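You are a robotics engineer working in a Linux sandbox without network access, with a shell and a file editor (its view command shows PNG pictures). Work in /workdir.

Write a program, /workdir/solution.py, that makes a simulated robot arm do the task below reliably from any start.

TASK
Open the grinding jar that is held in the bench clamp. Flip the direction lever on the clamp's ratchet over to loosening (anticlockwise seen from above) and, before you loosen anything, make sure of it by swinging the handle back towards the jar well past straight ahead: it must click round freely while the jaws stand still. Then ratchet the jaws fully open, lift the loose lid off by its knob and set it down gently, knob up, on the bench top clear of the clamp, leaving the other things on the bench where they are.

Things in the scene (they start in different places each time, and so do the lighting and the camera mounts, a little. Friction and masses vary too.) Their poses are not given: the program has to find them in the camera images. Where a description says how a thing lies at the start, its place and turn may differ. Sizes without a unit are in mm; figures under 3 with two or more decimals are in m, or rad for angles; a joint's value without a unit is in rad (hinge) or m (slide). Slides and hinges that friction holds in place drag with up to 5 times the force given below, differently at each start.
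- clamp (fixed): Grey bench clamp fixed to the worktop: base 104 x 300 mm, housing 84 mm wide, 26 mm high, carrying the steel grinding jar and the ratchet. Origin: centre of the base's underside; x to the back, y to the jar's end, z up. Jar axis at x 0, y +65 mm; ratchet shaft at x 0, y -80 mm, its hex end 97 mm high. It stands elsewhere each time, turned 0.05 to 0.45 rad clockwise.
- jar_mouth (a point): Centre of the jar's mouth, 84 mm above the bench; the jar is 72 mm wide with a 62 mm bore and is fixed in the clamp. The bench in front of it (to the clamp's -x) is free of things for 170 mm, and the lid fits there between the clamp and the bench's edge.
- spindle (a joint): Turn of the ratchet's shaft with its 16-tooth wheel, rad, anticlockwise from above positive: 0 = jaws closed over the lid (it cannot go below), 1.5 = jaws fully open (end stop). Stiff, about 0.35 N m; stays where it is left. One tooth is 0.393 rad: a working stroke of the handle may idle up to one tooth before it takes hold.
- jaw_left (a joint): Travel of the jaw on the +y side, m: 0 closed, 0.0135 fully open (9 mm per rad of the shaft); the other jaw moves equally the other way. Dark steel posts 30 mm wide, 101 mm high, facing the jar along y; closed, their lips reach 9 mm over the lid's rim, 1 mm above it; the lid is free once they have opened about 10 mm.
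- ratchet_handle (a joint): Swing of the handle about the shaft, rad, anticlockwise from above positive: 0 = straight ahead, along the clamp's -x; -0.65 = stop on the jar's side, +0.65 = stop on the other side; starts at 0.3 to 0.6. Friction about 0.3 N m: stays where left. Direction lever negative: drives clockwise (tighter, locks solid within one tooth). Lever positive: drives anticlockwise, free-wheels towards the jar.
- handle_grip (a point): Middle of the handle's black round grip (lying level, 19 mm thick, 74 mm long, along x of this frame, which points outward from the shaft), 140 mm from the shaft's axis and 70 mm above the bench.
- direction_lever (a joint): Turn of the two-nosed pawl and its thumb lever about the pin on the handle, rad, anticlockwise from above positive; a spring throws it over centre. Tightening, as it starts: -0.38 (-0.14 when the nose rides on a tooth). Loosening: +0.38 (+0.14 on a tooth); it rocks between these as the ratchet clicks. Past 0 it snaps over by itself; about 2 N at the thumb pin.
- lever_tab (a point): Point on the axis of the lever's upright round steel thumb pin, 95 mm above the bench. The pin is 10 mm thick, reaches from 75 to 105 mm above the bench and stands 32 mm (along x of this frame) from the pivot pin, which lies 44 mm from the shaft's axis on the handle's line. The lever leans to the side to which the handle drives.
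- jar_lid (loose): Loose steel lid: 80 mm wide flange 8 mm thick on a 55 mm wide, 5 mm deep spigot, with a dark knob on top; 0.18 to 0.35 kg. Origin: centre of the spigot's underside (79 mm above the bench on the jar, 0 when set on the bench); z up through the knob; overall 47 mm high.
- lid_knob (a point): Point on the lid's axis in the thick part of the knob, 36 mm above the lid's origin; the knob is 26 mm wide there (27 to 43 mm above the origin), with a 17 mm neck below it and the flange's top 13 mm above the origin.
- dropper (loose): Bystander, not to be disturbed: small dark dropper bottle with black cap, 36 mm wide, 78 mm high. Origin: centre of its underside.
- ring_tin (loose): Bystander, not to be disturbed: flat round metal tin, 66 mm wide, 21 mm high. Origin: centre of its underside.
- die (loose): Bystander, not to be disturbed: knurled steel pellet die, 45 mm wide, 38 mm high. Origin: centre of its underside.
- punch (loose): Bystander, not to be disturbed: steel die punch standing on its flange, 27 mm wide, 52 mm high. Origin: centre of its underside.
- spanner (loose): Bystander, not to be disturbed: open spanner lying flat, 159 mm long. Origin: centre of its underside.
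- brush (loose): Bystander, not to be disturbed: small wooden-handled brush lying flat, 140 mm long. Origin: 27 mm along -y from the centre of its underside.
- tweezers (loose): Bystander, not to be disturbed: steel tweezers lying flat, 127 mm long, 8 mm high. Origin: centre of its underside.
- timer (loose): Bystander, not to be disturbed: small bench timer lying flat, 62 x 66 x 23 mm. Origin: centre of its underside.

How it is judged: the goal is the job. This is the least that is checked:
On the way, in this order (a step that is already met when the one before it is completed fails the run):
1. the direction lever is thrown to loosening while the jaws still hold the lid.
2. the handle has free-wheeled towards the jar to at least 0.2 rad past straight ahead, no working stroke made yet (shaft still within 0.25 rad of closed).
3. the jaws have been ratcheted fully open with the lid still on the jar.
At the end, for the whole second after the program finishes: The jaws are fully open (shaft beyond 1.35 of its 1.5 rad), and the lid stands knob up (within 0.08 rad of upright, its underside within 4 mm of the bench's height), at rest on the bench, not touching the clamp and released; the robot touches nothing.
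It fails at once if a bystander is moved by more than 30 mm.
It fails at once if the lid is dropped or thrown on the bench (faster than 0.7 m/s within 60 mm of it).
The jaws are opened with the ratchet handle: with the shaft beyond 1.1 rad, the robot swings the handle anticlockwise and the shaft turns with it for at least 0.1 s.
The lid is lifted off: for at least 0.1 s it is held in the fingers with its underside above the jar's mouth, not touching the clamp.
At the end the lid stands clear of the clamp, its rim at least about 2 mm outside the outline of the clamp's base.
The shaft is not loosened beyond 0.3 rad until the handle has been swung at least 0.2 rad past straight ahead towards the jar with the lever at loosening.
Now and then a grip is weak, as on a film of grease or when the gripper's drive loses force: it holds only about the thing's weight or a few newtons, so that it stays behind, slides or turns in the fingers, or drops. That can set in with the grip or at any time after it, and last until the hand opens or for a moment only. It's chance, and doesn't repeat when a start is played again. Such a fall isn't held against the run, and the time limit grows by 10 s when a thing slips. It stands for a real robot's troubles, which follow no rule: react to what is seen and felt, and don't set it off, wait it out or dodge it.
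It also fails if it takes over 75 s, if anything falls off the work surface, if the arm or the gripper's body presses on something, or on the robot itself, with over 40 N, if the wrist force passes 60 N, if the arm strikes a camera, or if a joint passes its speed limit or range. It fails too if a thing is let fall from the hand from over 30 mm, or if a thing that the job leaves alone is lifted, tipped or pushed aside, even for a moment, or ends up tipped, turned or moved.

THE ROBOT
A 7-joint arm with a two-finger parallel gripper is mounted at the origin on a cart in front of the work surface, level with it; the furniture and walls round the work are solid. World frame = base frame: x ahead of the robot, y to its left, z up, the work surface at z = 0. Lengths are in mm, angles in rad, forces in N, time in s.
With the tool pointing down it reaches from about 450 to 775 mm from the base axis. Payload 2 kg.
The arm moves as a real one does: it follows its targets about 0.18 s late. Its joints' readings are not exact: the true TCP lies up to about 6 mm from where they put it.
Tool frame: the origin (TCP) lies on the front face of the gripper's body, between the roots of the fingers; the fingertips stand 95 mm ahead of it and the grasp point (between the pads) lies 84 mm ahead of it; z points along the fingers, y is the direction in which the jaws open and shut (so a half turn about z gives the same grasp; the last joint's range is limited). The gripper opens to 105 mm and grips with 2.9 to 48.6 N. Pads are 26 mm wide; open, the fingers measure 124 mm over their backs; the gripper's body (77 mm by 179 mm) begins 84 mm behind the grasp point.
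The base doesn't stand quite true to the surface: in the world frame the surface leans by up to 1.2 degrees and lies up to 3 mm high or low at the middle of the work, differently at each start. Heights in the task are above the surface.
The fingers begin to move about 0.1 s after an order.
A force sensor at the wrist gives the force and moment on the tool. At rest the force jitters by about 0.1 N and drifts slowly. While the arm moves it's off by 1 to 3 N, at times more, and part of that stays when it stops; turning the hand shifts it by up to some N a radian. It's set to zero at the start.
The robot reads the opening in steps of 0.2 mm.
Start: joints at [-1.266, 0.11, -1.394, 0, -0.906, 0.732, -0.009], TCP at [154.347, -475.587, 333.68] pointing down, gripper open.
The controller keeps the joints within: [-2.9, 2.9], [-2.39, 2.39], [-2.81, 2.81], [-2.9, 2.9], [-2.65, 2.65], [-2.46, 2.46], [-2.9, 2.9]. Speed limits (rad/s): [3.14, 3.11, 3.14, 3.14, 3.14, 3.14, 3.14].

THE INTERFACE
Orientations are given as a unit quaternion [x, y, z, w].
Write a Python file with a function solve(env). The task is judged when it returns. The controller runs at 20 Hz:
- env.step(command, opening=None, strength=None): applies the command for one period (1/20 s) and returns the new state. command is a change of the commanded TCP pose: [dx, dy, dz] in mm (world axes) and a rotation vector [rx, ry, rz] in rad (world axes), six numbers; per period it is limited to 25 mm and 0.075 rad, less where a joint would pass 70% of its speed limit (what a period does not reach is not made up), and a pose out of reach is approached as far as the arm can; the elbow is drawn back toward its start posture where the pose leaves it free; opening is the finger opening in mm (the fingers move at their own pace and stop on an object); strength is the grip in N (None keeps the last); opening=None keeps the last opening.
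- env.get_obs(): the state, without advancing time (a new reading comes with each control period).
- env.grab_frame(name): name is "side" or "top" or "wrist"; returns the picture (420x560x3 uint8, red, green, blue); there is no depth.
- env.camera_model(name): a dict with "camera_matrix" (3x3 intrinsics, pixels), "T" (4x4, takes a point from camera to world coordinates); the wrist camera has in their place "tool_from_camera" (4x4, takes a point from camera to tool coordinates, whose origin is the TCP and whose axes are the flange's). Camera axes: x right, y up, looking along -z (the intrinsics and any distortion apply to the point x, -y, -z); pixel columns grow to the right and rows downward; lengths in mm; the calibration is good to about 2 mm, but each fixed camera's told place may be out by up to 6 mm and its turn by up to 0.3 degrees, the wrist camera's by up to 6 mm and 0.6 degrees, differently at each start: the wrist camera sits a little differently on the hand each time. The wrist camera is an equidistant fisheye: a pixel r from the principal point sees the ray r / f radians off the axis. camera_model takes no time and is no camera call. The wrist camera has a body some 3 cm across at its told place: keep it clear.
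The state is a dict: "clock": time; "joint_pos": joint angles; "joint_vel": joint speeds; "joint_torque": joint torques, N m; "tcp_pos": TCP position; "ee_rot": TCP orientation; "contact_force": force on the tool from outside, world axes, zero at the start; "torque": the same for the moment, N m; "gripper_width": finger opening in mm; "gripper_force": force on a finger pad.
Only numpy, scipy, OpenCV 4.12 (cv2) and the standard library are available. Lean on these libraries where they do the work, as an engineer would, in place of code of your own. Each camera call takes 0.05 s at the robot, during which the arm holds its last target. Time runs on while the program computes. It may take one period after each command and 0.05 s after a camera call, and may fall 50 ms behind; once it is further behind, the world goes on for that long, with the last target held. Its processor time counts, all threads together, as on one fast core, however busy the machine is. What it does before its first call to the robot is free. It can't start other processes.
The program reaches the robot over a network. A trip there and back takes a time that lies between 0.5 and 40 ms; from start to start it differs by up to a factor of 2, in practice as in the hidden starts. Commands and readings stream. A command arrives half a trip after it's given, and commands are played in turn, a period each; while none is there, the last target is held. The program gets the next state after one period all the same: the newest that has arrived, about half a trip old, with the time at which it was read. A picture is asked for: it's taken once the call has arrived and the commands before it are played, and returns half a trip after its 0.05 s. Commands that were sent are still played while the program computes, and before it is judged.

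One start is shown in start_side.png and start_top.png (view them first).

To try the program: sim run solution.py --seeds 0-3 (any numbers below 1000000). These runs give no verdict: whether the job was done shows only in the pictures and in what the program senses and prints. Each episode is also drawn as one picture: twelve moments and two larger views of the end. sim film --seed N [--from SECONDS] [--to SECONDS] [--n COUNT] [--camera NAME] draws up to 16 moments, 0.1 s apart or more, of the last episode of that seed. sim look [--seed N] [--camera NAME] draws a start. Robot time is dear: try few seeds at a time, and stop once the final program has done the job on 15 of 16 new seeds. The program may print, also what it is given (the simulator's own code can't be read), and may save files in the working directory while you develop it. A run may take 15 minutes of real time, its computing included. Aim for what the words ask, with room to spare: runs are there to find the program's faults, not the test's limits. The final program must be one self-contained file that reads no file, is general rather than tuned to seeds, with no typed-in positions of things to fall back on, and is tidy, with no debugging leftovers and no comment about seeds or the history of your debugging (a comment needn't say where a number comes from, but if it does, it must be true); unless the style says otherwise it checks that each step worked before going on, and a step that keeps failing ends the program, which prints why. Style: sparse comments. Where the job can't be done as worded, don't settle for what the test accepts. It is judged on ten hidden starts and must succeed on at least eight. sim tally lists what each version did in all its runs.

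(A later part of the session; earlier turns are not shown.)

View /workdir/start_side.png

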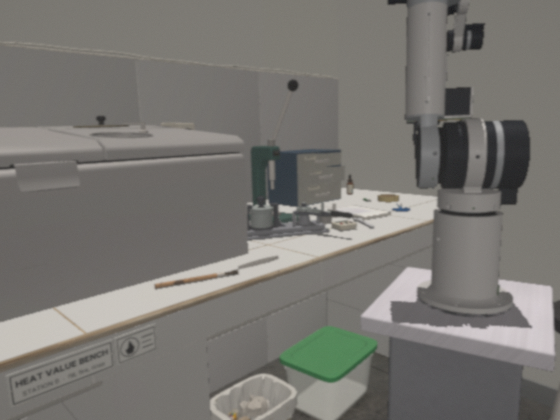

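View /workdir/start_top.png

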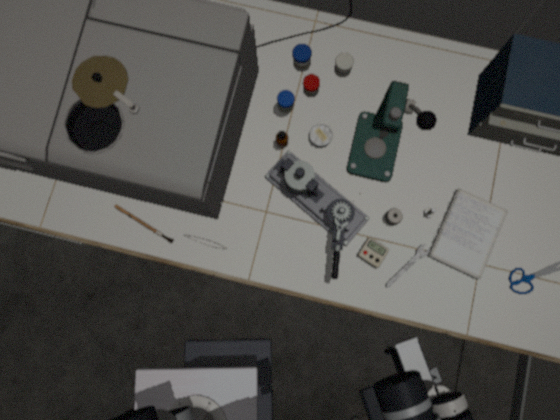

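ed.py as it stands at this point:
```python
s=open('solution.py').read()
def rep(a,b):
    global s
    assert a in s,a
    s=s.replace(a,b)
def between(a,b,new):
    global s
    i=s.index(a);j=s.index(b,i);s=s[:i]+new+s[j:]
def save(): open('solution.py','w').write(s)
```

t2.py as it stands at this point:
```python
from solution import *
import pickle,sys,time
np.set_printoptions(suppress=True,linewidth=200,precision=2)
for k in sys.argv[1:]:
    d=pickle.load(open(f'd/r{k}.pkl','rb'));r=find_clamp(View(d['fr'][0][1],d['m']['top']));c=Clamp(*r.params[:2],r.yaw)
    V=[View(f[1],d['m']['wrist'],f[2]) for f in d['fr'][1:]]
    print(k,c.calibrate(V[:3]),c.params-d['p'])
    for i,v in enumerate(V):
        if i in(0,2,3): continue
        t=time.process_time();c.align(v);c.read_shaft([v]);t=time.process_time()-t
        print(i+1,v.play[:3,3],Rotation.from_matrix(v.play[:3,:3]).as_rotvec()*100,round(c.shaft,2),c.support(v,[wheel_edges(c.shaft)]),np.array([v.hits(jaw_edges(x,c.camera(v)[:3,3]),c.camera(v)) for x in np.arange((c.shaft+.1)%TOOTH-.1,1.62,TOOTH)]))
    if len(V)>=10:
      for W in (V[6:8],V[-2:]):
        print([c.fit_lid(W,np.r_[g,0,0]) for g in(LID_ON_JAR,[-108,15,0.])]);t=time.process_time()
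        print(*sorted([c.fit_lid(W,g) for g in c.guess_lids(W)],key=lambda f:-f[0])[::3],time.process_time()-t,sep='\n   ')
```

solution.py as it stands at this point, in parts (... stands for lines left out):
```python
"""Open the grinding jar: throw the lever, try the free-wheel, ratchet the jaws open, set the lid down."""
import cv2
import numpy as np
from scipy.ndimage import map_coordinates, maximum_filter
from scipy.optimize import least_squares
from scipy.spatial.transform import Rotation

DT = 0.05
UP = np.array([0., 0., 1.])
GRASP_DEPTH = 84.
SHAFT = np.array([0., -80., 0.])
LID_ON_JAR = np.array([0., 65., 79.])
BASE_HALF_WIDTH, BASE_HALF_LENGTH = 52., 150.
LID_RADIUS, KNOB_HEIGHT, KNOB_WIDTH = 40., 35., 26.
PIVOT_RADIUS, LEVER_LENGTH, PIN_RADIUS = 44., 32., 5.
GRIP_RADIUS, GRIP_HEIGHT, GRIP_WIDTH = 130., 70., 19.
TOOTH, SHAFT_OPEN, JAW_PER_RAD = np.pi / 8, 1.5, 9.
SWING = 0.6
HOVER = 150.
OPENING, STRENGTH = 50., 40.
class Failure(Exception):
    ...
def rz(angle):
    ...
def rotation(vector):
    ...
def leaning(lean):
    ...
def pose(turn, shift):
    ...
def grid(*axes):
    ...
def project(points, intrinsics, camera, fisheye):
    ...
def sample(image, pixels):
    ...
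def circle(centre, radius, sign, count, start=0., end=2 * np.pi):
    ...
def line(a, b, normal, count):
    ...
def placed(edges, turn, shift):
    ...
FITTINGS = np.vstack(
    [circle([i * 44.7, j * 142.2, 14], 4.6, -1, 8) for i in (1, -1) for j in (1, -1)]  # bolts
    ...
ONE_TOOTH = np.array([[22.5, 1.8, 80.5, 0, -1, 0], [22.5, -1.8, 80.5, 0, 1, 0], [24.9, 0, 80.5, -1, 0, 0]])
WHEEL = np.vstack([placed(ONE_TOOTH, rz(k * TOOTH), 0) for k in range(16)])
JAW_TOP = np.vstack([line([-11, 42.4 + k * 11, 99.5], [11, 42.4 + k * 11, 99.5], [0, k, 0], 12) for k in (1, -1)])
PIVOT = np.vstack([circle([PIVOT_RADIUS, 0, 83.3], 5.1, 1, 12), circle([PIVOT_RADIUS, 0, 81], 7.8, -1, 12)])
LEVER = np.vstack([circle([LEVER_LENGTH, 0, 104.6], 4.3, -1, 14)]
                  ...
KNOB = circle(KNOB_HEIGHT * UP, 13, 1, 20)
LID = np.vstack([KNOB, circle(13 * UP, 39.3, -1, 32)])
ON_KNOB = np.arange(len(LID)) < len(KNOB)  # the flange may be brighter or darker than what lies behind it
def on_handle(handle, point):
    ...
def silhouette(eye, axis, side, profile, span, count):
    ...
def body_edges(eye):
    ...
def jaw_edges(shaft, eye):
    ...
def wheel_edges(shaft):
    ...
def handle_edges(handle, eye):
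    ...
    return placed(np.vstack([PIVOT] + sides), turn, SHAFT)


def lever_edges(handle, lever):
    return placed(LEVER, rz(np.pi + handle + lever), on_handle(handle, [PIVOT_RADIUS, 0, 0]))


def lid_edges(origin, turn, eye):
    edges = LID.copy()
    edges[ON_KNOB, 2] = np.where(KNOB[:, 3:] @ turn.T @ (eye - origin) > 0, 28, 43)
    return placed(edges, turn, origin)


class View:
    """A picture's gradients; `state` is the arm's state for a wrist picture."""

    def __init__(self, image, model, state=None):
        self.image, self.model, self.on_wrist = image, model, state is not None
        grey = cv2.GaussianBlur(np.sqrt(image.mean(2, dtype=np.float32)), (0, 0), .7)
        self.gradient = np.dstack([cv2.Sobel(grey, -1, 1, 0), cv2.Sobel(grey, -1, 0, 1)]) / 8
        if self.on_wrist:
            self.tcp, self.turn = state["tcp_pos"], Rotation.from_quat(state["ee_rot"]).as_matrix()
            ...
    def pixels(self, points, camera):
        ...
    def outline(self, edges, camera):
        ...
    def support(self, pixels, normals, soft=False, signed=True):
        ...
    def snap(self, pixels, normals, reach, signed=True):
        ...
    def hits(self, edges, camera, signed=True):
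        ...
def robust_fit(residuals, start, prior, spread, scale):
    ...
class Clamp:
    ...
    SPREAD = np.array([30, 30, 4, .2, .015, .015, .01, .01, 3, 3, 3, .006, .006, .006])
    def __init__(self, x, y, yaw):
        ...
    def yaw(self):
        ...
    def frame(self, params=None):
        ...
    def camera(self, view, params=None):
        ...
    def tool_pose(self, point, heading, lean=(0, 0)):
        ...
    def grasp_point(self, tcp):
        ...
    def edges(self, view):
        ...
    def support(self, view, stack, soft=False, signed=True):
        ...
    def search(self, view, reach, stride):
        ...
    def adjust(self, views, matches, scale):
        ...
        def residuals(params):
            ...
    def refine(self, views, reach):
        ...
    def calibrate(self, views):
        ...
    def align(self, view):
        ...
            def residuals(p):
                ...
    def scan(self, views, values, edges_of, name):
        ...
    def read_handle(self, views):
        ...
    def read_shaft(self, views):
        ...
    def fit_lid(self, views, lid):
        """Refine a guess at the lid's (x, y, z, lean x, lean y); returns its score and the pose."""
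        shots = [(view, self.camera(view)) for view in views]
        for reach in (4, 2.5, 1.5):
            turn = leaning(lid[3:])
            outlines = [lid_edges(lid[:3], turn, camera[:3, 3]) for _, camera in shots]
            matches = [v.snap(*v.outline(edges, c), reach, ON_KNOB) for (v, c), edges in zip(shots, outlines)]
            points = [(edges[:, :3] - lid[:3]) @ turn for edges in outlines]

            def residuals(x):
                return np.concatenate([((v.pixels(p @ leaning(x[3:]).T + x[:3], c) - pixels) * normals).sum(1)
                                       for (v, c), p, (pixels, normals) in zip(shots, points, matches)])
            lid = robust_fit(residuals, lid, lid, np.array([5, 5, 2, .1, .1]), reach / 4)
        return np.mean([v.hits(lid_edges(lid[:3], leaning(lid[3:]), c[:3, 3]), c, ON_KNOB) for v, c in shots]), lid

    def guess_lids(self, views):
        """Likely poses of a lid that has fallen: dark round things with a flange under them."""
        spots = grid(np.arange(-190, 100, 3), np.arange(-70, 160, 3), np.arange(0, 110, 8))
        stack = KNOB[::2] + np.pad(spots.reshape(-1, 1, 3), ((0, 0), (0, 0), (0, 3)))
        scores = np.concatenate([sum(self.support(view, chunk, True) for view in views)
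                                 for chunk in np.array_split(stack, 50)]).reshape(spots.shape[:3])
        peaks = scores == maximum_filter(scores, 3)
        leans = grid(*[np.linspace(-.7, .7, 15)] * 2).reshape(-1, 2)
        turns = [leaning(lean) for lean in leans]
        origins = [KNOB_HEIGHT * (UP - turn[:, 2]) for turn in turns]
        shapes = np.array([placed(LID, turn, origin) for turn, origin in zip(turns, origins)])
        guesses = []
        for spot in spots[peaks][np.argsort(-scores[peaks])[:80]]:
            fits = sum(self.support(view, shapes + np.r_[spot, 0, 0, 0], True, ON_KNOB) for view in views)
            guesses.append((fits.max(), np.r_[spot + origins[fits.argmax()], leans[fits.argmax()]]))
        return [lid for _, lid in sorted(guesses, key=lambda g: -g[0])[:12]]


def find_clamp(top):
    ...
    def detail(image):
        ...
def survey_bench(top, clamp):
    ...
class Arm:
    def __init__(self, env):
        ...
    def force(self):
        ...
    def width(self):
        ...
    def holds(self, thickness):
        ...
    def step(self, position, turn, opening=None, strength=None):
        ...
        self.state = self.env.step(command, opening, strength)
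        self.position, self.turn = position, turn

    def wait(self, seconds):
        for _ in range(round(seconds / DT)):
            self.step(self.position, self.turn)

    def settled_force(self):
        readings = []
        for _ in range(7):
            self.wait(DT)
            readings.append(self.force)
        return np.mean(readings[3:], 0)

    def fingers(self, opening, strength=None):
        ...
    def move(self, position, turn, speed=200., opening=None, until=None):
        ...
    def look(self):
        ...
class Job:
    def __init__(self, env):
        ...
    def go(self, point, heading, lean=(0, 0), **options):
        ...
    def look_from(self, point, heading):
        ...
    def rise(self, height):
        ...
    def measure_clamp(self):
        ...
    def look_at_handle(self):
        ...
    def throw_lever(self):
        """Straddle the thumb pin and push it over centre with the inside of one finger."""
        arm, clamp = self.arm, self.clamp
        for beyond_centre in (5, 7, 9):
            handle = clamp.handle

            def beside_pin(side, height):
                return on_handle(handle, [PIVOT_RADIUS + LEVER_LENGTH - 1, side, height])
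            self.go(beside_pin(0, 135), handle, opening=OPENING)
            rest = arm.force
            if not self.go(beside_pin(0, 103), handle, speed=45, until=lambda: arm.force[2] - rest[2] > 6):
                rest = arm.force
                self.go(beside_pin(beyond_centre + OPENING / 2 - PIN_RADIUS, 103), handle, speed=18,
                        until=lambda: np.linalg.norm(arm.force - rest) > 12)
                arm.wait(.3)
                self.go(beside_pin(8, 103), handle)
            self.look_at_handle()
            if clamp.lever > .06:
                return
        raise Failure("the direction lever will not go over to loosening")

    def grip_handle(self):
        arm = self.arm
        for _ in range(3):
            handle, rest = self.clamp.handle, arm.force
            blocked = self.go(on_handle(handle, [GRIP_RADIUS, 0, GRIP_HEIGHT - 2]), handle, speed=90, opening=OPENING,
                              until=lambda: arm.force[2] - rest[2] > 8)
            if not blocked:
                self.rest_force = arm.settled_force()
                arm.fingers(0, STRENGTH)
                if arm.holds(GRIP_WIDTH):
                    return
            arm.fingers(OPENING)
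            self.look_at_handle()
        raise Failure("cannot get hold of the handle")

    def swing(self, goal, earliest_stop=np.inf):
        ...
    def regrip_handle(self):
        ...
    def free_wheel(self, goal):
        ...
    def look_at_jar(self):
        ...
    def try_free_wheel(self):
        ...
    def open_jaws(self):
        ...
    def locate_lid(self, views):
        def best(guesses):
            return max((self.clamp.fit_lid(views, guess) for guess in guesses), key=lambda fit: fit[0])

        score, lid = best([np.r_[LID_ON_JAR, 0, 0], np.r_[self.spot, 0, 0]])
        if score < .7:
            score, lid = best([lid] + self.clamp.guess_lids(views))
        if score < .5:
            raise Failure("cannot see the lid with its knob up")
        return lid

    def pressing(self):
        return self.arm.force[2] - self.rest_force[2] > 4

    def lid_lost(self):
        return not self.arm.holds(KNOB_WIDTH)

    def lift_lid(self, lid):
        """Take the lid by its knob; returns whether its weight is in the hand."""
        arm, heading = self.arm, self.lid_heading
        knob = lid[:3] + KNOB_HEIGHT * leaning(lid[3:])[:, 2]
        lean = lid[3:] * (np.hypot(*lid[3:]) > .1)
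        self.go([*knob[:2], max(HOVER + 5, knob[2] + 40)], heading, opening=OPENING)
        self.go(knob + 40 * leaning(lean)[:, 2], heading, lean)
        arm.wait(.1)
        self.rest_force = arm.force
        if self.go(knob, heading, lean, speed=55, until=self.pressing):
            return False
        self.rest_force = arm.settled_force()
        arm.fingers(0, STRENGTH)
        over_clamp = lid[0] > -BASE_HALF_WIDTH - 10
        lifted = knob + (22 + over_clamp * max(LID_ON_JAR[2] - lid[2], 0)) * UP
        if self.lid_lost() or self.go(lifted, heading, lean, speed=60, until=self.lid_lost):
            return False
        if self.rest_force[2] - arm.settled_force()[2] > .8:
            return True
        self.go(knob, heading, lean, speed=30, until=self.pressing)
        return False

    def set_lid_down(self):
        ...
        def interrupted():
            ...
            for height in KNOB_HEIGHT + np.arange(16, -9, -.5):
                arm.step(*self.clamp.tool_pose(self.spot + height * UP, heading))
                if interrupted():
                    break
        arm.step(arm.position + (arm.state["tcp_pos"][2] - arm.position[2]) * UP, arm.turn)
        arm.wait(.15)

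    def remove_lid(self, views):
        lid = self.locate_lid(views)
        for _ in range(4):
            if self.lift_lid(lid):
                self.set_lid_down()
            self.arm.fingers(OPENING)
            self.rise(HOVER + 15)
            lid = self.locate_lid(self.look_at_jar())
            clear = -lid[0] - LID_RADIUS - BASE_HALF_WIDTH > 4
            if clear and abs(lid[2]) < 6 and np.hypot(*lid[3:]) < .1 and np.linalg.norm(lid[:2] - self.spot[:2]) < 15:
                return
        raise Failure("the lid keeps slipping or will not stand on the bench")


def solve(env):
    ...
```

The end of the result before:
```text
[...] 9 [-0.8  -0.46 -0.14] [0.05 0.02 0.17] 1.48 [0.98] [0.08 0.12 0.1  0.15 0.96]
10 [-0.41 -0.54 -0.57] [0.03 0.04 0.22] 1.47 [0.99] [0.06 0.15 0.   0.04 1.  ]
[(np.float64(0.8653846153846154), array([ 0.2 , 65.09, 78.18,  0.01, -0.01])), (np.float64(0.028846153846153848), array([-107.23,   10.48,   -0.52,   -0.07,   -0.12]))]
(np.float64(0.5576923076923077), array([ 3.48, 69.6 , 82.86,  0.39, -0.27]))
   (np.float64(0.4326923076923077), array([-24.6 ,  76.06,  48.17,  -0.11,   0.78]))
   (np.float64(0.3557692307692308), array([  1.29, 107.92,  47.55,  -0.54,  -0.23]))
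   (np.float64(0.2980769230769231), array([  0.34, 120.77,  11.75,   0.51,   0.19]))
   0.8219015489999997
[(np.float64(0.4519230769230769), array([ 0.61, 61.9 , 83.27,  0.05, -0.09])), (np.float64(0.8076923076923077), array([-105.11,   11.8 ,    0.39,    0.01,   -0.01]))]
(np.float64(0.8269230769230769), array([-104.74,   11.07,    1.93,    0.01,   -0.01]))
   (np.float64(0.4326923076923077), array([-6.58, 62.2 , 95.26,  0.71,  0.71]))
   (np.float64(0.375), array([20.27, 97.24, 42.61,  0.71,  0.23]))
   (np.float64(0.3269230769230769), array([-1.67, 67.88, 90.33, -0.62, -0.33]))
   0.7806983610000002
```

```bash
cd /workdir; python3 - <<'E'
from ed import *
between("def lid_edges","\n\nclass View",'''def lid_edges(origin, turn, eye, rows=slice(None)):
    """The lid's outline seen from `eye`; `origin` and `turn` may be stacks."""
    origin, axes = origin[..., None, :], np.swapaxes(turn, -1, -2)
    points, normals = LID[rows, :3] @ axes + origin, LID[rows, 3:] @ axes
    facing = np.sign((normals * (eye - origin)).sum(-1)) * ON_KNOB[rows]
    points = points - 7.5 * facing[..., None] * axes[..., 2:, :]
    return np.concatenate(np.broadcast_arrays(points, normals), -1)
''')
between("        return np.mean([v.hits(lid_edges","\n    def guess_lids",'''        outlines = [(v, c, lid_edges(lid[:3], leaning(lid[3:]), c[:3, 3])) for v, c in shots]
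        knob = np.mean([v.hits(edges[ON_KNOB], c) for v, c, edges in outlines])
        flange = np.mean([v.hits(edges[~ON_KNOB], c, signed=False) for v, c, edges in outlines])
        return np.sqrt(knob * flange), lid
''')
between("        spots = grid(np.arange(-190, 100","        return [lid for _",'''        def support(origins, turns, rows=slice(None)):
            return sum(self.support(v, lid_edges(origins, turns, self.camera(v)[:3, 3], rows), True, ON_KNOB[rows])
                       for v in views)

        spots = grid(np.arange(-190, 100, 3), np.arange(-70, 160, 3), np.arange(0, 110, 8))
        scores = np.reshape([support(plane.reshape(-1, 3), np.eye(3), slice(0, len(KNOB), 2)) for plane in spots],
                            spots.shape[:3])
        scores = gaussian_filter(scores, .7)
        peaks = scores == maximum_filter(scores, (3, 3, 1))
        leans = grid(*[np.linspace(-.7, .7, 15)] * 2).reshape(-1, 2)
        turns = np.array([leaning(lean) for lean in leans])
        guesses = []
        for spot in spots[peaks][np.argsort(-scores[peaks])[:60]]:
            origins = spot + KNOB_HEIGHT * (UP - turns[:, :, 2])
            fits = support(origins, turns)
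            guesses.append((fits.max(), np.r_[origins[fits.argmax()], leans[fits.argmax()]]))
''')
rep("import map_coordinates","import gaussian_filter, map_coordinates")
save()
E
OMP_NUM_THREADS=1 python3 t2.py 358219 | tail -12;  cat solution.py hook.py > dev.py; sim run dev.py --seeds 2-5
```

```text
[(np.float64(0.8571847087996846), array([ 0.15, 64.95, 78.46,  0.  , -0.  ])), (np.float64(0.02795084971874737), array([-107.32,   10.69,   -0.52,   -0.07,   -0.12]))]
(np.float64(0.8571847087996846), array([ 0.11, 64.9 , 78.52,  0.  , -0.  ]))
   (np.float64(0.8389912097274917), array([ 0.93, 63.56, 82.19,  0.02, -0.06]))
   (np.float64(0.45285552331841994), array([ -1.05,  63.68, 101.39,   0.29,  -0.12]))
   (np.float64(0.375), array([-8.64, 99.11, 50.92,  0.54,  0.48]))
   1.021045108
[(np.float64(0.36066345115633774), array([ 0.59, 61.63, 83.34,  0.04, -0.08])), (np.float64(0.81967981553775), array([-105.1 ,   11.69,    0.74,    0.  ,   -0.01]))]
(np.float64(0.82915619758885), array([-104.75,   11.07,    1.8 ,   -0.  ,   -0.01]))
   (np.float64(0.5), array([ 0.58, 70.94, 66.93,  0.41,  0.71]))
   (np.float64(0.4050462936504913), array([ 6.89, 59.3 , 68.89,  0.21,  0.39]))
   (np.float64(0.3301278161561064), array([13.15, 81.4 , 38.16,  0.17,  0.39]))
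   1.0004366450000002
seed 2: ran (43.49 s, 0.84 s of it while the program computed)
  peaks (forces smoothed over 0.04 s; joint_speed as a share of its limit): {'wrist_N': 28.31, 'joint_speed': 0.47}
  printed:
      5.9 calibrate F0 (0.65, [504.825, -340.545, -3.153, -0.851, 0.016, 0.002, -0.007, -0.004, 0.582, 1.408, 2.103, 0.004, 0.002, 0.007], [0.57, -0.16])
     10.8 look_at_handle F2 [0.57, 0.12]
     10.8 throw_lever F4 
     12.7 grip_handle F3 (17.572, [1.0, -0.2, 2.5])
     15.8 swing F30 ([-0.6], 'arrived', -0.6, 17.572, 0.0)
     16.1 read_shaft F0 (-0.0, 0.62, [0.04, 0.04, 0.48, 0.0])
     19.3 swing F16 ([0.6, 0.9], 'arrived', 0.6, 17.572, 6.6)
     22.4 swing F9 ([-0.6], 'arrived', -0.6, 17.572, 6.6)
     22.8 read_shaft F0 (0.7, 0.62, [0.04, 0.04, 0.5, 0.04])
     26.8 swing F12 ([0.6, 0.2], 'arrived', 0.6, 17.572, 6.6)
     27.5 swing F12 ([0.54], 'arrived', 0.54, 17.572, 6.6)
     30.7 read_shaft F0 (1.49, 0.96, [0.0, 0.17, 0.83, 0.18])
     30.7 locate_lid F0 ([0.03, 64.45, 79.27, 0.0, -0.0], [0.88, 0.96])
     34.4 lift_lid F3 (True, -1.71, 25.212000000000003)
     38.1 set_lid_down F13 ([-108.0, 25.0, 35.9], 25.212000000000003)
     42.0 locate_lid F0 ([-108.51, 24.04, -1.08, 0.02, 0.01], [0.81, 0.81])
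    Done: the jaws are open and the lid stands on the bench.
    id 316593
seed 3: ran (51.86 s, 0.92 s of it while the program computed)
  peaks (forces smoothed over 0.04 s; joint_speed as a share of its limit): {'wrist_N': 48.17, 'joint_speed': 0.51}
  printed:
      5.9 calibrate F0 (0.65, [517.726, -341.121, -2.193, -0.771, 0.011, -0.014, -0.007, -0.005, 0.146, -2.102, 0.613, 0.003, -0.007, 0.005], [0.53, -0.14])
     10.8 look_at_handle F2 [0.53, 0.36]
     10.8 throw_lever F2 
     12.7 grip_handle F7 (17.572, [2.2, -0.6, 4.0])
     15.6 swing F29 ([-0.6], 'arrived', -0.6, 17.572, 0.0)
     16.0 read_shaft F0 (-0.01, 0.54, [0.0, 0.0, 0.5, 0.0])
     19.2 swing F13 ([0.6, 0.91], 'arrived', 0.6, 17.572, 9.34)
     22.3 swing F16 ([-0.6], 'arrived', -0.6, 17.572, 9.34)
     22.7 read_shaft F0 (0.71, 0.54, [0.0, 0.0, 0.5, 0.0])
     26.6 swing F15 ([0.6, 0.19], 'arrived', 0.6, 17.572, 9.34)
     27.3 swing F11 ([0.54], 'arrived', 0.54, 17.572, 9.34)
     30.5 read_shaft F0 (1.49, 0.99, [0.01, 0.16, 0.93, 0.0])
     30.5 locate_lid F0 ([0.26, 64.86, 78.61, 0.0, -0.0], [0.92, 0.94])
     35.0 lift_lid F37 (False, 36.27, 0.382)
     38.9 locate_lid F0 ([-3.26, 63.05, 79.11, 0.01, -0.0], [0.96, 0.87])
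     42.7 lift_lid F9 (True, -2.65, 25.212000000000003)
     46.4 set_lid_down F13 ([-108.0, 25.1, 35.6], 25.212000000000003)
     50.4 locate_lid F0 ([-107.78, 22.9, 2.38, 0.01, -0.01], [0.83, 0.69])
    Done: the jaws are open and the lid stands on the bench.
    id 308946
seed 4: ran (43.67 s, 0.84 s of it while the program computed)
  peaks (forces smoothed over 0.04 s; joint_speed as a share of its limit): {'wrist_N': 25.91, 'joint_speed': 0.47}
  printed:
      6.2 calibrate F0 (0.66, [557.334, -258.276, -2.468, -0.955, 0.008, 0.017, -0.0, -0.005, 1.873, -2.928, 0.599, 0.003, -0.002, 0.004], [0.56, -0.18])
     11.2 look_at_handle F3 [0.56, 0.14]
     11.2 throw_lever F5 
     13.0 grip_handle F7 (17.572, [0.7, -5.1, 3.0])
     16.0 swing F27 ([-0.6], 'arrived', -0.6, 17.572, 0.0)
     16.4 read_shaft F0 (-0.0, 0.54, [0.0, 0.0, 0.5, 0.0])
     19.6 swing F16 ([0.6, 0.9], 'arrived', 0.6, 17.572, 9.99)
     22.7 swing F15 ([-0.6], 'arrived', -0.6, 17.572, 9.99)
     23.1 read_shaft F0 (0.73, 0.52, [0.0, 0.02, 0.5, 0.0])
     27.1 swing F16 ([0.6, 0.17], 'arrived', 0.6, 17.572, 9.99)
     27.8 swing F12 ([0.54], 'arrived', 0.54, 17.572, 9.99)
     30.9 read_shaft F0 (1.48, 0.97, [0.0, 0.15, 0.88, 0.01])
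     30.9 locate_lid F0 ([0.43, 65.0, 78.13, 0.01, -0.01], [0.87, 0.96])
     34.6 lift_lid F3 (True, -1.77, 25.212000000000003)
     38.5 set_lid_down F11 ([-108.0, 25.0, 34.3], 25.212000000000003)
     42.2 locate_lid F0 ([-108.67, 22.0, 0.72, 0.0, -0.0], [0.83, 0.85])
    Done: the jaws are open and the lid stands on the bench.
    id 353714
seed 5: ran (44.51 s, 0.86 s of it while the program computed)
  peaks (forces smoothed over 0.04 s; joint_speed as a share of its limit): {'wrist_N': 22.67, 'joint_speed': 0.46}
  printed:
      6.2 calibrate F0 (0.68, [615.364, -305.609, -3.274, -0.356, 0.018, -0.006, -0.011, -0.016, -0.68, -5.881, 0.263, 0.001, -0.001, 0.007], [0.32, -0.34])
     11.2 look_at_handle F3 [0.32, 0.1]
     11.2 throw_lever F4 
     13.1 grip_handle F4 (17.572, [1.4, -0.7, 3.1])
     15.6 swing F25 ([-0.6], 'arrived', -0.6, 17.572, 0.0)
     16.0 read_shaft F0 (-0.02, 0.5, [0.0, 0.0, 0.5, 0.0])
     19.2 swing F14 ([0.6, 0.92], 'arrived', 0.6, 17.763, 7.51)
     22.3 swing F12 ([-0.6], 'arrived', -0.6, 17.572, 7.51)
     22.7 read_shaft F0 (0.73, 0.5, [0.0, 0.0, 0.5, 0.0])
     26.7 swing F10 ([0.6, 0.17], 'arrived', 0.6, 17.572, 7.51)
     27.4 swing F11 ([0.54], 'arrived', 0.54, 17.763, 7.51)
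     30.5 read_shaft F0 (1.49, 0.98, [0.0, 0.16, 0.94, 0.07])
     30.5 locate_lid F0 ([0.3, 64.93, 78.64, 0.01, -0.01], [0.92, 0.96])
     34.9 lift_lid F3 (True, -2.27, 25.212000000000003)
     38.6 set_lid_down F12 ([-108.0, 25.1, 36.7], 25.212000000000003)
     43.1 locate_lid F0 ([-106.14, 23.31, 1.25, 0.01, -0.01], [0.83, 0.71])
    Done: the jaws are open and the lid stands on the bench.
    id 312422
seed 2 drawn, picture: /workdir/pics/film_40_2.png
seed 3 drawn, picture: /workdir/pics/film_40_3.png
seed 4 drawn, picture: /workdir/pics/film_40_4.png
seed 5 drawn, picture: /workdir/pics/film_40_5.png
4 run
```

```bash
cd /workdir; cat > tr.py <<'E'
from solution import *
import pickle,sys
np.set_printoptions(suppress=True,linewidth=200,precision=1)
d=pickle.load(open(f'd/r{sys.argv[1]}.pkl','rb'));c=Clamp(0,0,0);c.params=d['p'];L=d['log']
C=L[0]['tcp_pos']+np.cumsum(np.array(d['cmd'])[:,:3],0)
for o,p in zip(L,C):
    if float(sys.argv[2])<o['clock']<float(sys.argv[3]): print('%.2f'%o['clock'],c.grasp_point(p),c.grasp_point(o['tcp_pos']),o['contact_force'],'%.1f %.1f'%(o['gripper_width'],o['gripper_force']))
E
python3 tr.py 308946 33.3 35.2; python3 tr.py 308946 11.9 13.6
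```

View /workdir/pics/film_40_4.png

```text
33.32 [  0.2  64.7 113.6] [  0.6  64.4 114.6] [ 0.5 -0.6  0.2] 50.0 0.0
33.37 [  0.2  64.7 113.6] [  0.6  64.4 114.5] [ 0.5 -0.3  0.1] 48.7 0.0
33.42 [  0.2  64.7 113.6] [  0.6  64.4 114.4] [ 0.4 -0.5  0.3] 43.0 0.0
33.47 [  0.2  64.7 113.6] [  0.6  64.4 114.4] [ 0.2 -0.6  0.1] 35.3 0.0
33.52 [  0.2  64.7 113.6] [  0.7  64.5 114.4] [ 2.3 -0.6  0.4] 26.9 1.9
33.57 [  0.2  64.7 113.6] [  0.7  64.5 114.4] [ 0.3 -1.1  0.8] 25.2 40.0
33.62 [  0.2  64.7 113.6] [  0.7  64.5 114.4] [-0.1 -0.6  1. ] 25.2 40.0
33.67 [  0.2  64.7 113.6] [  0.7  64.5 114.4] [ 0.1 -0.9  0.9] 25.2 40.0
33.72 [  0.2  64.7 114.5] [  0.7  64.5 114.4] [ 0.1 -0.7  0.9] 25.6 12.6
33.77 [  0.2  64.7 116.9] [  0.7  64.5 114.4] [-0.  -0.6  0.6] 25.8 6.6
33.82 [  0.2  64.7 120.5] [  0.7  64.5 114.4] [ 0.1 -0.5  0.2] 25.8 6.1
33.87 [  0.2  64.7 124.8] [  0.7  64.5 114.4] [ 0.1 -0.7  0.4] 25.8 6.1
33.92 [  0.2  64.7 129.1] [  0.7  64.5 114.4] [ 0.1 -0.7  0.2] 25.8 6.1
33.97 [  0.2  64.7 132.7] [  0.3  64.6 114.5] [ 1.6 -0.8 -1.1] 25.8 6.1
34.02 [  0.2  64.7 135.1] [ -0.8  64.5 115.9] [ 0.7 -1.  -1.3] 25.8 6.1
34.07 [  0.2  64.7 136. ] [ -1.1  64.5 119.2] [ 0.8 -0.9 -1. ] 25.8 6.1
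34.12 [  0.2  64.7 136. ] [ -1.   64.6 123.5] [ 0.3 -0.6 -0.5] 25.6 6.1
34.17 [  0.2  64.7 136. ] [ -0.5  64.8 127.9] [-0.  -0.7 -0.7] 25.2 6.0
34.22 [  0.2  64.7 136. ] [  0.3  65.1 131.5] [ 1.  -1.   0.1] 17.2 0.0
34.27 [  0.2  64.7 136. ] [  0.8  65.3 133.9] [ 0.8 -0.8  0.4] 5.9 0.0
34.32 [  0.2  64.7 136. ] [  0.7  65.3 135. ] [ 0.6 -0.5 -0.2] 2.1 0.0
34.37 [  0.2  64.7 136. ] [  0.4  65.2 135.5] [ 0.4 -0.6 -0.2] 0.8 0.0
34.42 [  0.2  64.7 136. ] [  0.2  65.2 135.6] [ 0.5 -0.2 -0.5] 0.4 0.0
34.47 [  0.2  64.7 135.8] [  0.1  65.1 135.7] [ 0.3 -0.3 -0.1] 0.4 0.0
34.52 [  0.2  64.7 135. ] [  0.1  65.1 135.8] [ 0.3 -0.4 -0.2] 0.4 0.0
34.57 [  0.2  64.7 133.9] [  0.1  65.2 135.9] [ 0.4 -0.5 -0.3] 0.4 0.0
34.62 [  0.2  64.7 132.3] [  0.1  65.2 135.9] [ 0.6 -0.4 -0.6] 0.4 0.0
34.67 [  0.2  64.7 130.4] [  0.1  65.2 135.9] [ 0.2 -0.4  0.1] 0.4 0.0
34.72 [  0.2  64.7 128.3] [  0.1  65.2 135.9] [ 0.4 -0.4 -0.2] 0.4 0.0
34.77 [  0.2  64.7 126. ] [  0.1  65.2 135.9] [ 0.2 -0.6 -0.5] 0.4 0.0
34.82 [  0.2  64.7 123.6] [  0.5  65.2 135.9] [ 0.3 -0.3 -0.2] 0.4 0.0
34.87 [  0.2  64.7 121.3] [  0.9  65.4 135.4] [ 0.6 -0.8  0.2] 0.4 0.0
34.92 [  0.2  64.7 119.2] [  0.7  65.3 134.1] [ 0.7 -0.5  0.6] 0.4 0.0
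34.97 [  0.2  64.7 117.3] [  0.7  65.2 131.8] [ 0.6 -0.2  0.5] 0.4 0.0
35.02 [  0.2  64.7 115.7] [  0.7  65.2 131.3] [-7.8  4.4 36.2] 0.4 18.0
35.07 [  0.2  64.7 115.7] [  0.7  65.2 131.3] [-8.3  4.  38.9] 0.4 19.5
35.12 [  0.2  64.7 115.7] [  0.7  65.2 131.2] [-9.8  4.9 45.7] 0.4 23.0
35.17 [  0.2  64.7 115.7] [  1.   65.4 131.2] [-7.2  5.7 48.6] 1.5 24.4
11.93 [-112.5 -145.2   68. ] [-112.9 -146.7   72.1] [-0.3  0.3 -0.5] 50.0 0.0
11.98 [-112.5 -145.2   68. ] [-112.8 -146.8   70.6] [-0.6  0.6 -0.6] 50.0 0.0
12.03 [-112.5 -145.2   68. ] [-112.7 -146.8   69.8] [-0.9  0.1 -0.5] 50.0 0.0
12.08 [-112.5 -145.2   68. ] [-112.5 -146.8   69.4] [-1.1  0.2 -0.2] 50.0 0.0
12.13 [-112.5 -145.2   68. ] [-112.4 -146.8   69.3] [-0.9  0.2 -0.1] 50.0 0.0
12.18 [-112.5 -145.2   68. ] [-112.3 -146.8   69.2] [-1.2  0.1 -0.1] 50.0 0.0
12.23 [-112.5 -145.2   68. ] [-112.3 -146.7   69.1] [-1.2 -0.1  0.1] 50.0 0.0
12.28 [-112.5 -145.2   68. ] [-112.3 -146.5   69. ] [-1.   0.1 -0.1] 50.0 0.0
12.33 [-112.5 -145.2   68. ] [-112.3 -146.2   69. ] [-0.9  0.1 -0.2] 48.7 0.0
12.38 [-112.5 -145.2   68. ] [-112.3 -145.9   68.9] [-1.   0.2 -0.1] 43.0 0.0
12.43 [-112.5 -145.2   68. ] [-112.3 -145.8   68.8] [-1.   0.2 -0.3] 35.3 0.0
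12.48 [-112.5 -145.2   68. ] [-112.3 -145.7   68.8] [-1.1  0.2 -0.2] 26.9 0.0
12.53 [-112.5 -145.2   68. ] [-112.5 -145.4   68.7] [-0.2  6.8  2.3] 18.3 2.9
12.58 [-112.5 -145.2   68. ] [-112.5 -145.4   68.7] [-3.   1.4  3.9] 17.6 40.0
12.63 [-112.5 -145.2   68. ] [-112.5 -145.4   68.7] [-3.2  1.5  3.9] 17.6 40.0
12.68 [-112.5 -145.2   68. ] [-112.5 -145.4   68.7] [-3.1  1.3  3.8] 17.6 40.0
12.73 [-112.7 -144.9   68. ] [-112.5 -145.4   68.7] [-3.2  1.3  3.9] 17.6 40.0
12.78 [-113.  -144.3   68.1] [-112.5 -145.4   68.7] [-3.1  1.2  3.8] 17.6 40.0
12.83 [-113.5 -143.5   68.1] [-112.5 -145.4   68.7] [-3.   1.2  3.9] 17.6 40.0
12.88 [-114.1 -142.3   68.1] [-112.5 -145.4   68.7] [-3.2  1.3  4. ] 17.6 40.0
12.93 [-114.9 -140.9   68.1] [-112.5 -145.3   68.6] [-5.9 -2.3  9.5] 17.6 40.1
12.98 [-115.8 -139.2   68.3] [-112.7 -144.9   68.6] [-8.4 -1.1 16.7] 17.6 40.2
13.03 [-116.9 -137.2   68.6] [-113.  -144.3   68.5] [-12.5   0.3  25.7] 17.6 40.4
13.08 [-118.2 -134.9   68.9] [-113.4 -143.3   68.5] [-13.7   1.   24.9] 17.6 40.5
13.13 [-119.6 -132.3   69.2] [-114.2 -142.    68.5] [-12.    0.9  23.5] 17.6 40.5
13.18 [-121.  -129.4   69.5] [-115.1 -140.2   68.5] [-10.1   0.6  19.9] 17.6 40.4
13.23 [-122.4 -126.4   69.8] [-116.2 -138.1   68.6] [-8.4 -0.6 16.6] 17.6 40.4
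13.28 [-123.6 -123.4   70.1] [-117.4 -135.7   68.6] [-8.8 -0.7 15.8] 17.6 40.4
13.33 [-124.7 -120.3   70.4] [-118.6 -133.1   68.6] [-8.2 -0.3 14.2] 17.6 40.3
13.38 [-125.7 -117.2   70.7] [-119.8 -130.3   68.6] [-6.6 -0.8 11.8] 17.6 40.3
13.43 [-126.7 -114.    70.9] [-121.  -127.3   68.6] [-5.6 -0.8  9.2] 17.6 40.3
13.48 [-127.5 -110.9   71.1] [-122.2 -124.3   68.6] [-4.7 -0.8  7.1] 17.6 40.2
13.53 [-128.2 -107.7   71.2] [-123.3 -121.2   68.6] [-5.3 -1.2  4.3] 17.6 40.2
13.58 [-128.9 -104.4   71.2] [-124.3 -118.1   68.6] [-4.9 -1.2  2.6] 17.6 40.2
```

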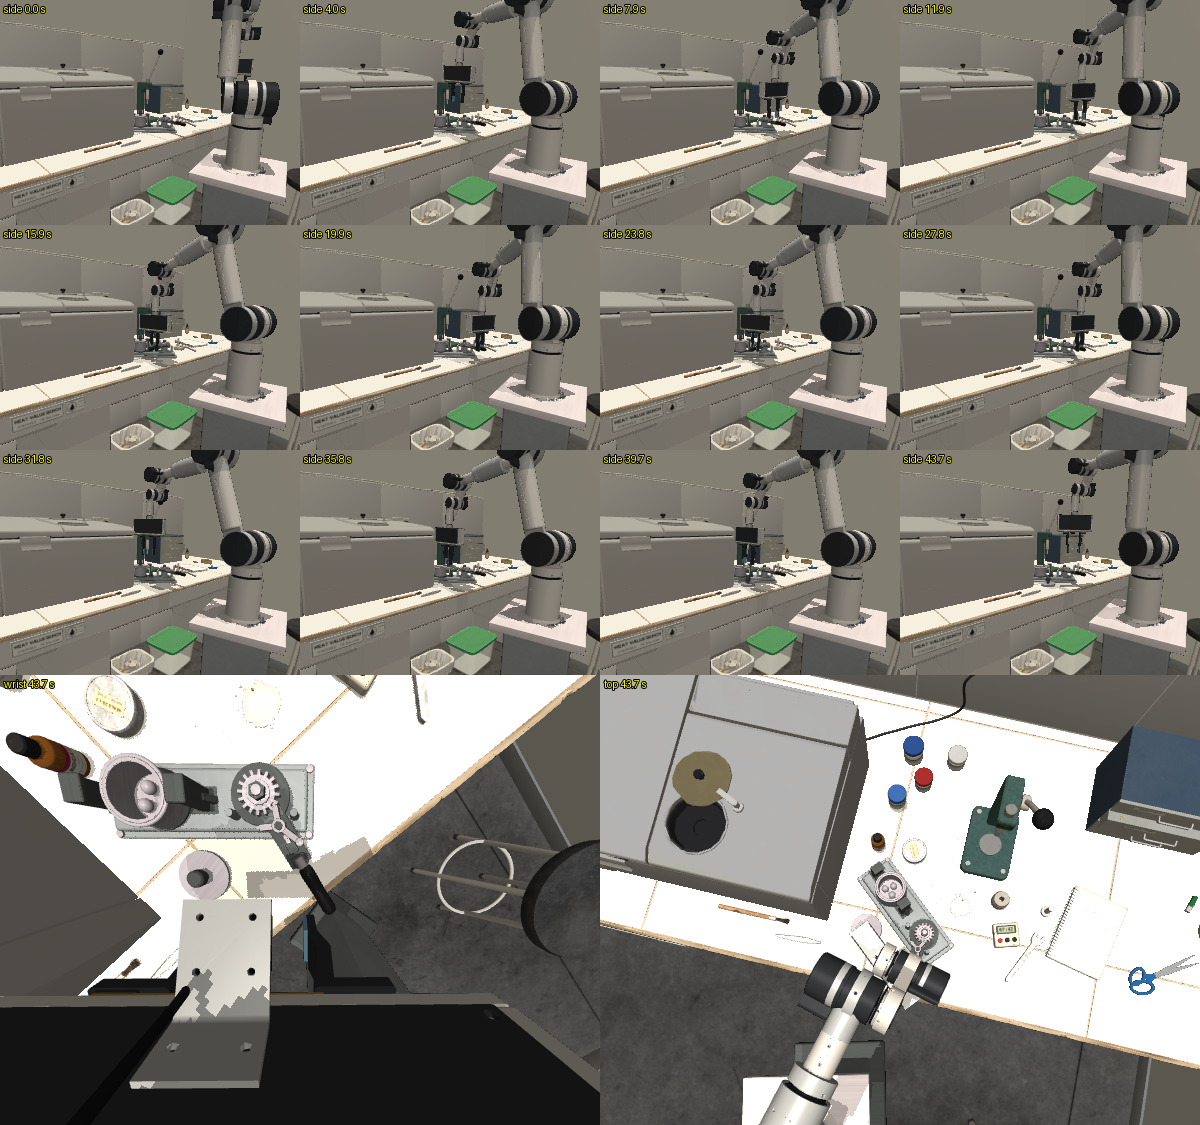

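```bash
cd /workdir; python3 - <<'E'
from ed import *
between("        if self.lid_lost() or self.go(lifted","    def remove_lid",'''        self.go(lifted, heading, lean, speed=45, until=self.grip_failing)
        if self.rest_force[2] - arm.settled_force()[2] > .7 and not self.grip_failing():
            return True
        self.lower_lid(knob[2])
        return False

    def lower_lid(self, lowest):
        """Creep down until the lid rests on something."""
        arm = self.arm
        while self.clamp.grasp_point(arm.position)[2] > lowest and not self.lid_down_or_lost():
            arm.step(arm.position - .5 * UP, arm.turn)
        arm.keep_height()
        arm.wait(.15)

    def set_lid_down(self):
        carried = self.clamp.grasp_point(self.arm.position)[2]
        if not self.go(self.spot + carried * UP, self.lid_heading, speed=140, until=self.lid_lost):
            self.go(self.spot + (KNOB_HEIGHT + 20) * UP, self.lid_heading, speed=110, until=self.lid_down_or_lost)
            self.lower_lid(KNOB_HEIGHT - 9)

''')
rep('''    def lift_lid(''','''    def lid_down_or_lost(self):
        return self.pressing() or self.lid_lost()

    def grip_failing(self):
        return self.lid_lost() or self.arm.state["gripper_force"] < STRENGTH / 2

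    def lift_lid(''')
rep("returns whether its weight is in the hand","returns whether it hangs firmly in the hand")
rep("    def settled_force(",'''    def keep_height(self):
        """Take the height reached as the target, so that the stiff arm stops pushing."""
        self.step(np.r_[self.position[:2], self.state["tcp_pos"][2]], self.turn)

    def settled_force(''')
rep('''                self.rest_force = arm.settled_force()
''','''                self.rest_force = arm.settled_force()
                arm.keep_height()
''')
rep("clamp.lever > .06","clamp.lever > .03")
rep("if score < .5:","if score < .55:")
save()
E
cat solution.py hook.py > dev.py; sim run dev.py --seeds 3 | grep -v -e swing -e read_sh; sim run dev.py --seeds 11,14,20,23,25 || true
```

```text
seed 3: ran (44.15 s, 0.82 s of it while the program computed)
  peaks (forces smoothed over 0.04 s; joint_speed as a share of its limit): {'wrist_N': 16.86, 'joint_speed': 0.47}
  printed:
      5.8 calibrate F0 (0.65, [517.648, -341.051, -2.221, -0.771, 0.011, -0.014, -0.007, -0.005, 0.113, -2.11, 0.63, 0.003, -0.007, 0.005], [0.53, -0.14])
     10.8 look_at_handle F2 [0.53, 0.36]
     10.8 throw_lever F2 
     12.7 grip_handle F7 (17.572, [3.0, -1.2, 0.9])
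     30.7 locate_lid F0 ([0.21, 64.77, 78.79, 0.01, -0.0], [0.92, 0.94])
     34.7 lift_lid F5 (True, -2.7, 25.212000000000003)
     38.7 set_lid_down F10 ([-108.0, 24.7, 35.3], 25.212000000000003)
     42.7 locate_lid F0 ([-107.82, 22.21, 1.91, 0.01, -0.0], [0.85, 0.71])
    Done: the jaws are open and the lid stands on the bench.
    id 308946
seed 3 drawn, picture: /workdir/pics/film_41_3.png
1 run
seed 11: ran (46.44 s, 1.7 s of it while the program computed)
  peaks (forces smoothed over 0.04 s; joint_speed as a share of its limit): {'wrist_N': 13.9, 'joint_speed': 0.47}
  printed:
      6.2 calibrate F0 (0.68, [599.716, -290.887, -3.23, -0.348, 0.0, -0.006, -0.005, -0.009, -0.075, 2.249, 2.367, 0.004, 0.006, 0.006], [0.57, -0.16])
     11.2 look_at_handle F3 [0.58, 0.12]
     11.2 throw_lever F3 
     13.1 grip_handle F10 (17.572, [1.3, -5.4, 3.0])
     16.2 swing F14 ([-0.6], 'arrived', -0.6, 17.763, 0.0)
     16.6 read_shaft F0 (0.01, 0.65, [0.0, 0.0, 0.5, 0.0])
     19.8 swing F11 ([0.6, 0.89], 'arrived', 0.6, 17.763, 11.0)
     22.9 swing F15 ([-0.6], 'arrived', -0.6, 17.572, 11.0)
     23.3 read_shaft F0 (0.71, 0.62, [0.02, 0.0, 0.5, 0.0])
     27.2 swing F12 ([0.6, 0.19], 'arrived', 0.6, 17.763, 11.0)
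     27.9 swing F12 ([0.54], 'arrived', 0.54, 17.763, 11.0)
     31.1 read_shaft F0 (1.48, 0.96, [0.0, 0.17, 0.76, 0.01])
     31.1 locate_lid F0 ([0.19, 64.92, 78.0, 0.0, -0.0], [0.81, 0.94])
     35.6 lift_lid F3 (True, -2.44, 25.212000000000003)
     39.7 set_lid_down F10 ([-116.1, 38.0, 35.3], 25.212000000000003)
     44.1 guess_lids F0 
     44.1 locate_lid F0 ([-116.51, 36.93, -0.98, 0.05, -0.02], [0.65, 0.65])
    Done: the jaws are open and the lid stands on the bench.
    id 302086
seed 14: ran (44.71 s, 0.83 s of it while the program computed)
  peaks (forces smoothed over 0.04 s; joint_speed as a share of its limit): {'wrist_N': 16.0, 'joint_speed': 0.48}
  printed:
      6.0 calibrate F0 (0.67, [498.671, -228.152, -0.147, -0.508, -0.007, -0.013, -0.01, -0.013, -0.55, 0.553, -0.231, 0.002, -0.005, 0.007], [0.44, -0.14])
     11.0 look_at_handle F1 [0.45, 0.26]
     11.0 throw_lever F1 
     12.9 grip_handle F10 (17.572, [1.0, -2.1, 0.6])
     15.7 swing F10 ([-0.6], 'arrived', -0.6, 17.572, 0.0)
     16.1 read_shaft F0 (-0.01, 0.6, [0.0, 0.0, 0.5, 0.0])
     19.3 swing F9 ([0.6, 0.91], 'arrived', 0.6, 17.572, 9.78)
     22.4 swing F10 ([-0.6], 'arrived', -0.6, 17.572, 9.78)
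     22.8 read_shaft F0 (0.73, 0.62, [0.0, 0.0, 0.5, 0.0])
     26.8 swing F9 ([0.6, 0.17], 'arrived', 0.6, 17.763, 9.78)
     27.5 swing F10 ([0.54], 'arrived', 0.54, 17.572, 9.78)
     30.7 read_shaft F0 (1.48, 0.98, [0.0, 0.18, 0.96, 0.15])
     30.7 locate_lid F0 ([-0.12, 64.77, 79.19, 0.01, -0.0], [0.88, 0.96])
     35.0 lift_lid F5 (True, -1.77, 25.212000000000003)
     38.9 set_lid_down F16 ([-108.3, 25.0, 36.9], 25.212000000000003)
     43.3 locate_lid F0 ([-107.29, 23.27, 2.35, 0.01, -0.0], [0.87, 0.79])
    Done: the jaws are open and the lid stands on the bench.
    id 298896
seed 20: ran (45.38 s, 0.88 s of it while the program computed)
  peaks (forces smoothed over 0.04 s; joint_speed as a share of its limit): {'wrist_N': 15.35, 'joint_speed': 0.48}
  printed:
      5.9 calibrate F0 (0.62, [517.311, -248.701, 1.553, -0.129, -0.006, -0.014, -0.009, -0.012, 0.396, -1.224, -1.496, 0.005, -0.004, 0.004], [0.43, -0.12])
     10.9 look_at_handle F6 [0.43, 0.24]
     10.9 throw_lever F6 
     12.8 grip_handle F7 (17.572, [-3.6, -5.9, 1.3])
     15.6 swing F11 ([-0.6], 'arrived', -0.6, 17.572, 0.0)
     16.0 read_shaft F0 (-0.0, 0.54, [0.0, 0.17, 0.4, 0.08])
     19.2 swing F11 ([0.6, 0.9], 'arrived', 0.6, 17.572, 11.37)
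     22.3 swing F14 ([-0.6], 'arrived', -0.6, 17.572, 11.37)
     22.7 read_shaft F0 (0.74, 0.56, [0.0, 0.15, 0.46, 0.0])
     26.6 swing F16 ([0.6, 0.16], 'arrived', 0.6, 17.572, 11.39)
     27.4 swing F7 ([0.54], 'arrived', 0.54, 17.572, 11.39)
     30.5 read_shaft F0 (1.49, 0.98, [0.11, 0.35, 0.79, 0.05])
     30.5 locate_lid F0 ([0.09, 64.6, 78.7, -0.01, -0.0], [0.83, 0.92])
     35.3 lift_lid F6 (True, -2.51, 25.212000000000003)
     39.2 set_lid_down F13 ([-108.3, 25.1, 36.3], 25.212000000000003)
     43.9 locate_lid F0 ([-108.73, 22.87, 1.24, -0.0, 0.02], [0.87, 0.63])
    Done: the jaws are open and the lid stands on the bench.
    id 325212
seed 23: ran (44.04 s, 0.83 s of it while the program computed)
  peaks (forces smoothed over 0.04 s; joint_speed as a share of its limit): {'wrist_N': 15.31, 'joint_speed': 0.48}
  printed:
      5.8 calibrate F0 (0.67, [481.348, -314.842, 3.888, -0.881, 0.0, -0.003, -0.001, -0.005, 0.939, -0.112, -2.482, 0.007, 0.002, 0.008], [0.51, -0.16])
     10.7 look_at_handle F4 [0.51, 0.34]
     10.7 throw_lever F5 
     12.7 grip_handle F6 (17.572, [-0.7, -2.8, 0.2])
     15.6 swing F14 ([-0.6], 'arrived', -0.6, 17.572, 0.0)
     16.0 read_shaft F0 (-0.01, 0.56, [0.06, 0.06, 0.5, 0.02])
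     19.2 swing F12 ([0.6, 0.91], 'arrived', 0.6, 17.572, 9.52)
     22.3 swing F15 ([-0.6], 'arrived', -0.6, 17.572, 9.52)
     22.7 read_shaft F0 (0.77, 0.55, [0.02, 0.0, 0.5, 0.0])
     26.8 swing F11 ([0.6, 0.13], 'arrived', 0.6, 17.572, 9.52)
     27.5 swing F13 ([0.54], 'arrived', 0.54, 17.572, 9.52)
     30.7 read_shaft F0 (1.49, 0.97, [0.0, 0.17, 0.83, 0.01])
     30.7 locate_lid F0 ([-0.11, 64.6, 78.82, 0.0, 0.01], [0.85, 0.96])
     34.5 lift_lid F5 (True, -3.36, 25.212000000000003)
     38.7 set_lid_down F16 ([-111.0, 18.0, 35.2], 25.212000000000003)
     42.6 locate_lid F0 ([-111.91, 17.45, -2.59, 0.01, -0.01], [0.75, 0.75])
    Done: the jaws are open and the lid stands on the bench.
    id 308890
seed 25: ran (43.92 s, 0.76 s of it while the program computed)
  peaks (forces smoothed over 0.04 s; joint_speed as a share of its limit): {'wrist_N': 19.37, 'joint_speed': 0.48}
  printed:
      5.8 calibrate F0 (0.68, [492.392, -282.7, 1.257, -0.736, 0.003, 0.013, -0.004, -0.011, 4.694, 1.278, -0.501, -0.001, -0.006, 0.004], [0.44, -0.16])
     10.7 look_at_handle F2 [0.44, 0.3]
     10.7 throw_lever F2 
     12.6 grip_handle F11 (17.572, [-0.3, -5.0, 0.7])
     15.4 swing F15 ([-0.6], 'arrived', -0.6, 17.763, 0.0)
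     15.8 read_shaft F0 (-0.0, 0.58, [0.02, 0.04, 0.5, 0.0])
     19.0 swing F14 ([0.6, 0.9], 'arrived', 0.6, 17.763, 11.87)
     22.1 swing F21 ([-0.6], 'arrived', -0.6, 17.572, 11.87)
     22.5 read_shaft F0 (0.73, 0.6, [0.0, 0.08, 0.5, 0.0])
     26.5 swing F13 ([0.6, 0.17], 'arrived', 0.6, 17.763, 11.87)
     27.2 swing F10 ([0.54], 'arrived', 0.54, 17.572, 11.87)
     30.4 read_shaft F0 (1.53, 0.95, [0.07, 0.31, 0.81, 0.02])
     30.4 locate_lid F0 ([0.08, 64.51, 78.88, -0.0, -0.01], [0.85, 0.96])
     34.4 lift_lid F3 (True, -2.57, 25.212000000000003)
     38.5 set_lid_down F15 ([-115.8, 36.1, 36.0], 25.212000000000003)
     42.5 locate_lid F0 ([-117.56, 34.95, -1.58, -0.0, 0.02], [0.75, 0.71])
    Done: the jaws are open and the lid stands on the bench.
    id 338799
seed 11 drawn, picture: /workdir/pics/film_46_11.png
seed 14 drawn, picture: /workdir/pics/film_46_14.png
seed 20 drawn, picture: /workdir/pics/film_46_20.png
seed 23 drawn, picture: /workdir/pics/film_46_23.png
seed 25 drawn, picture: /workdir/pics/film_46_25.png
5 run
```

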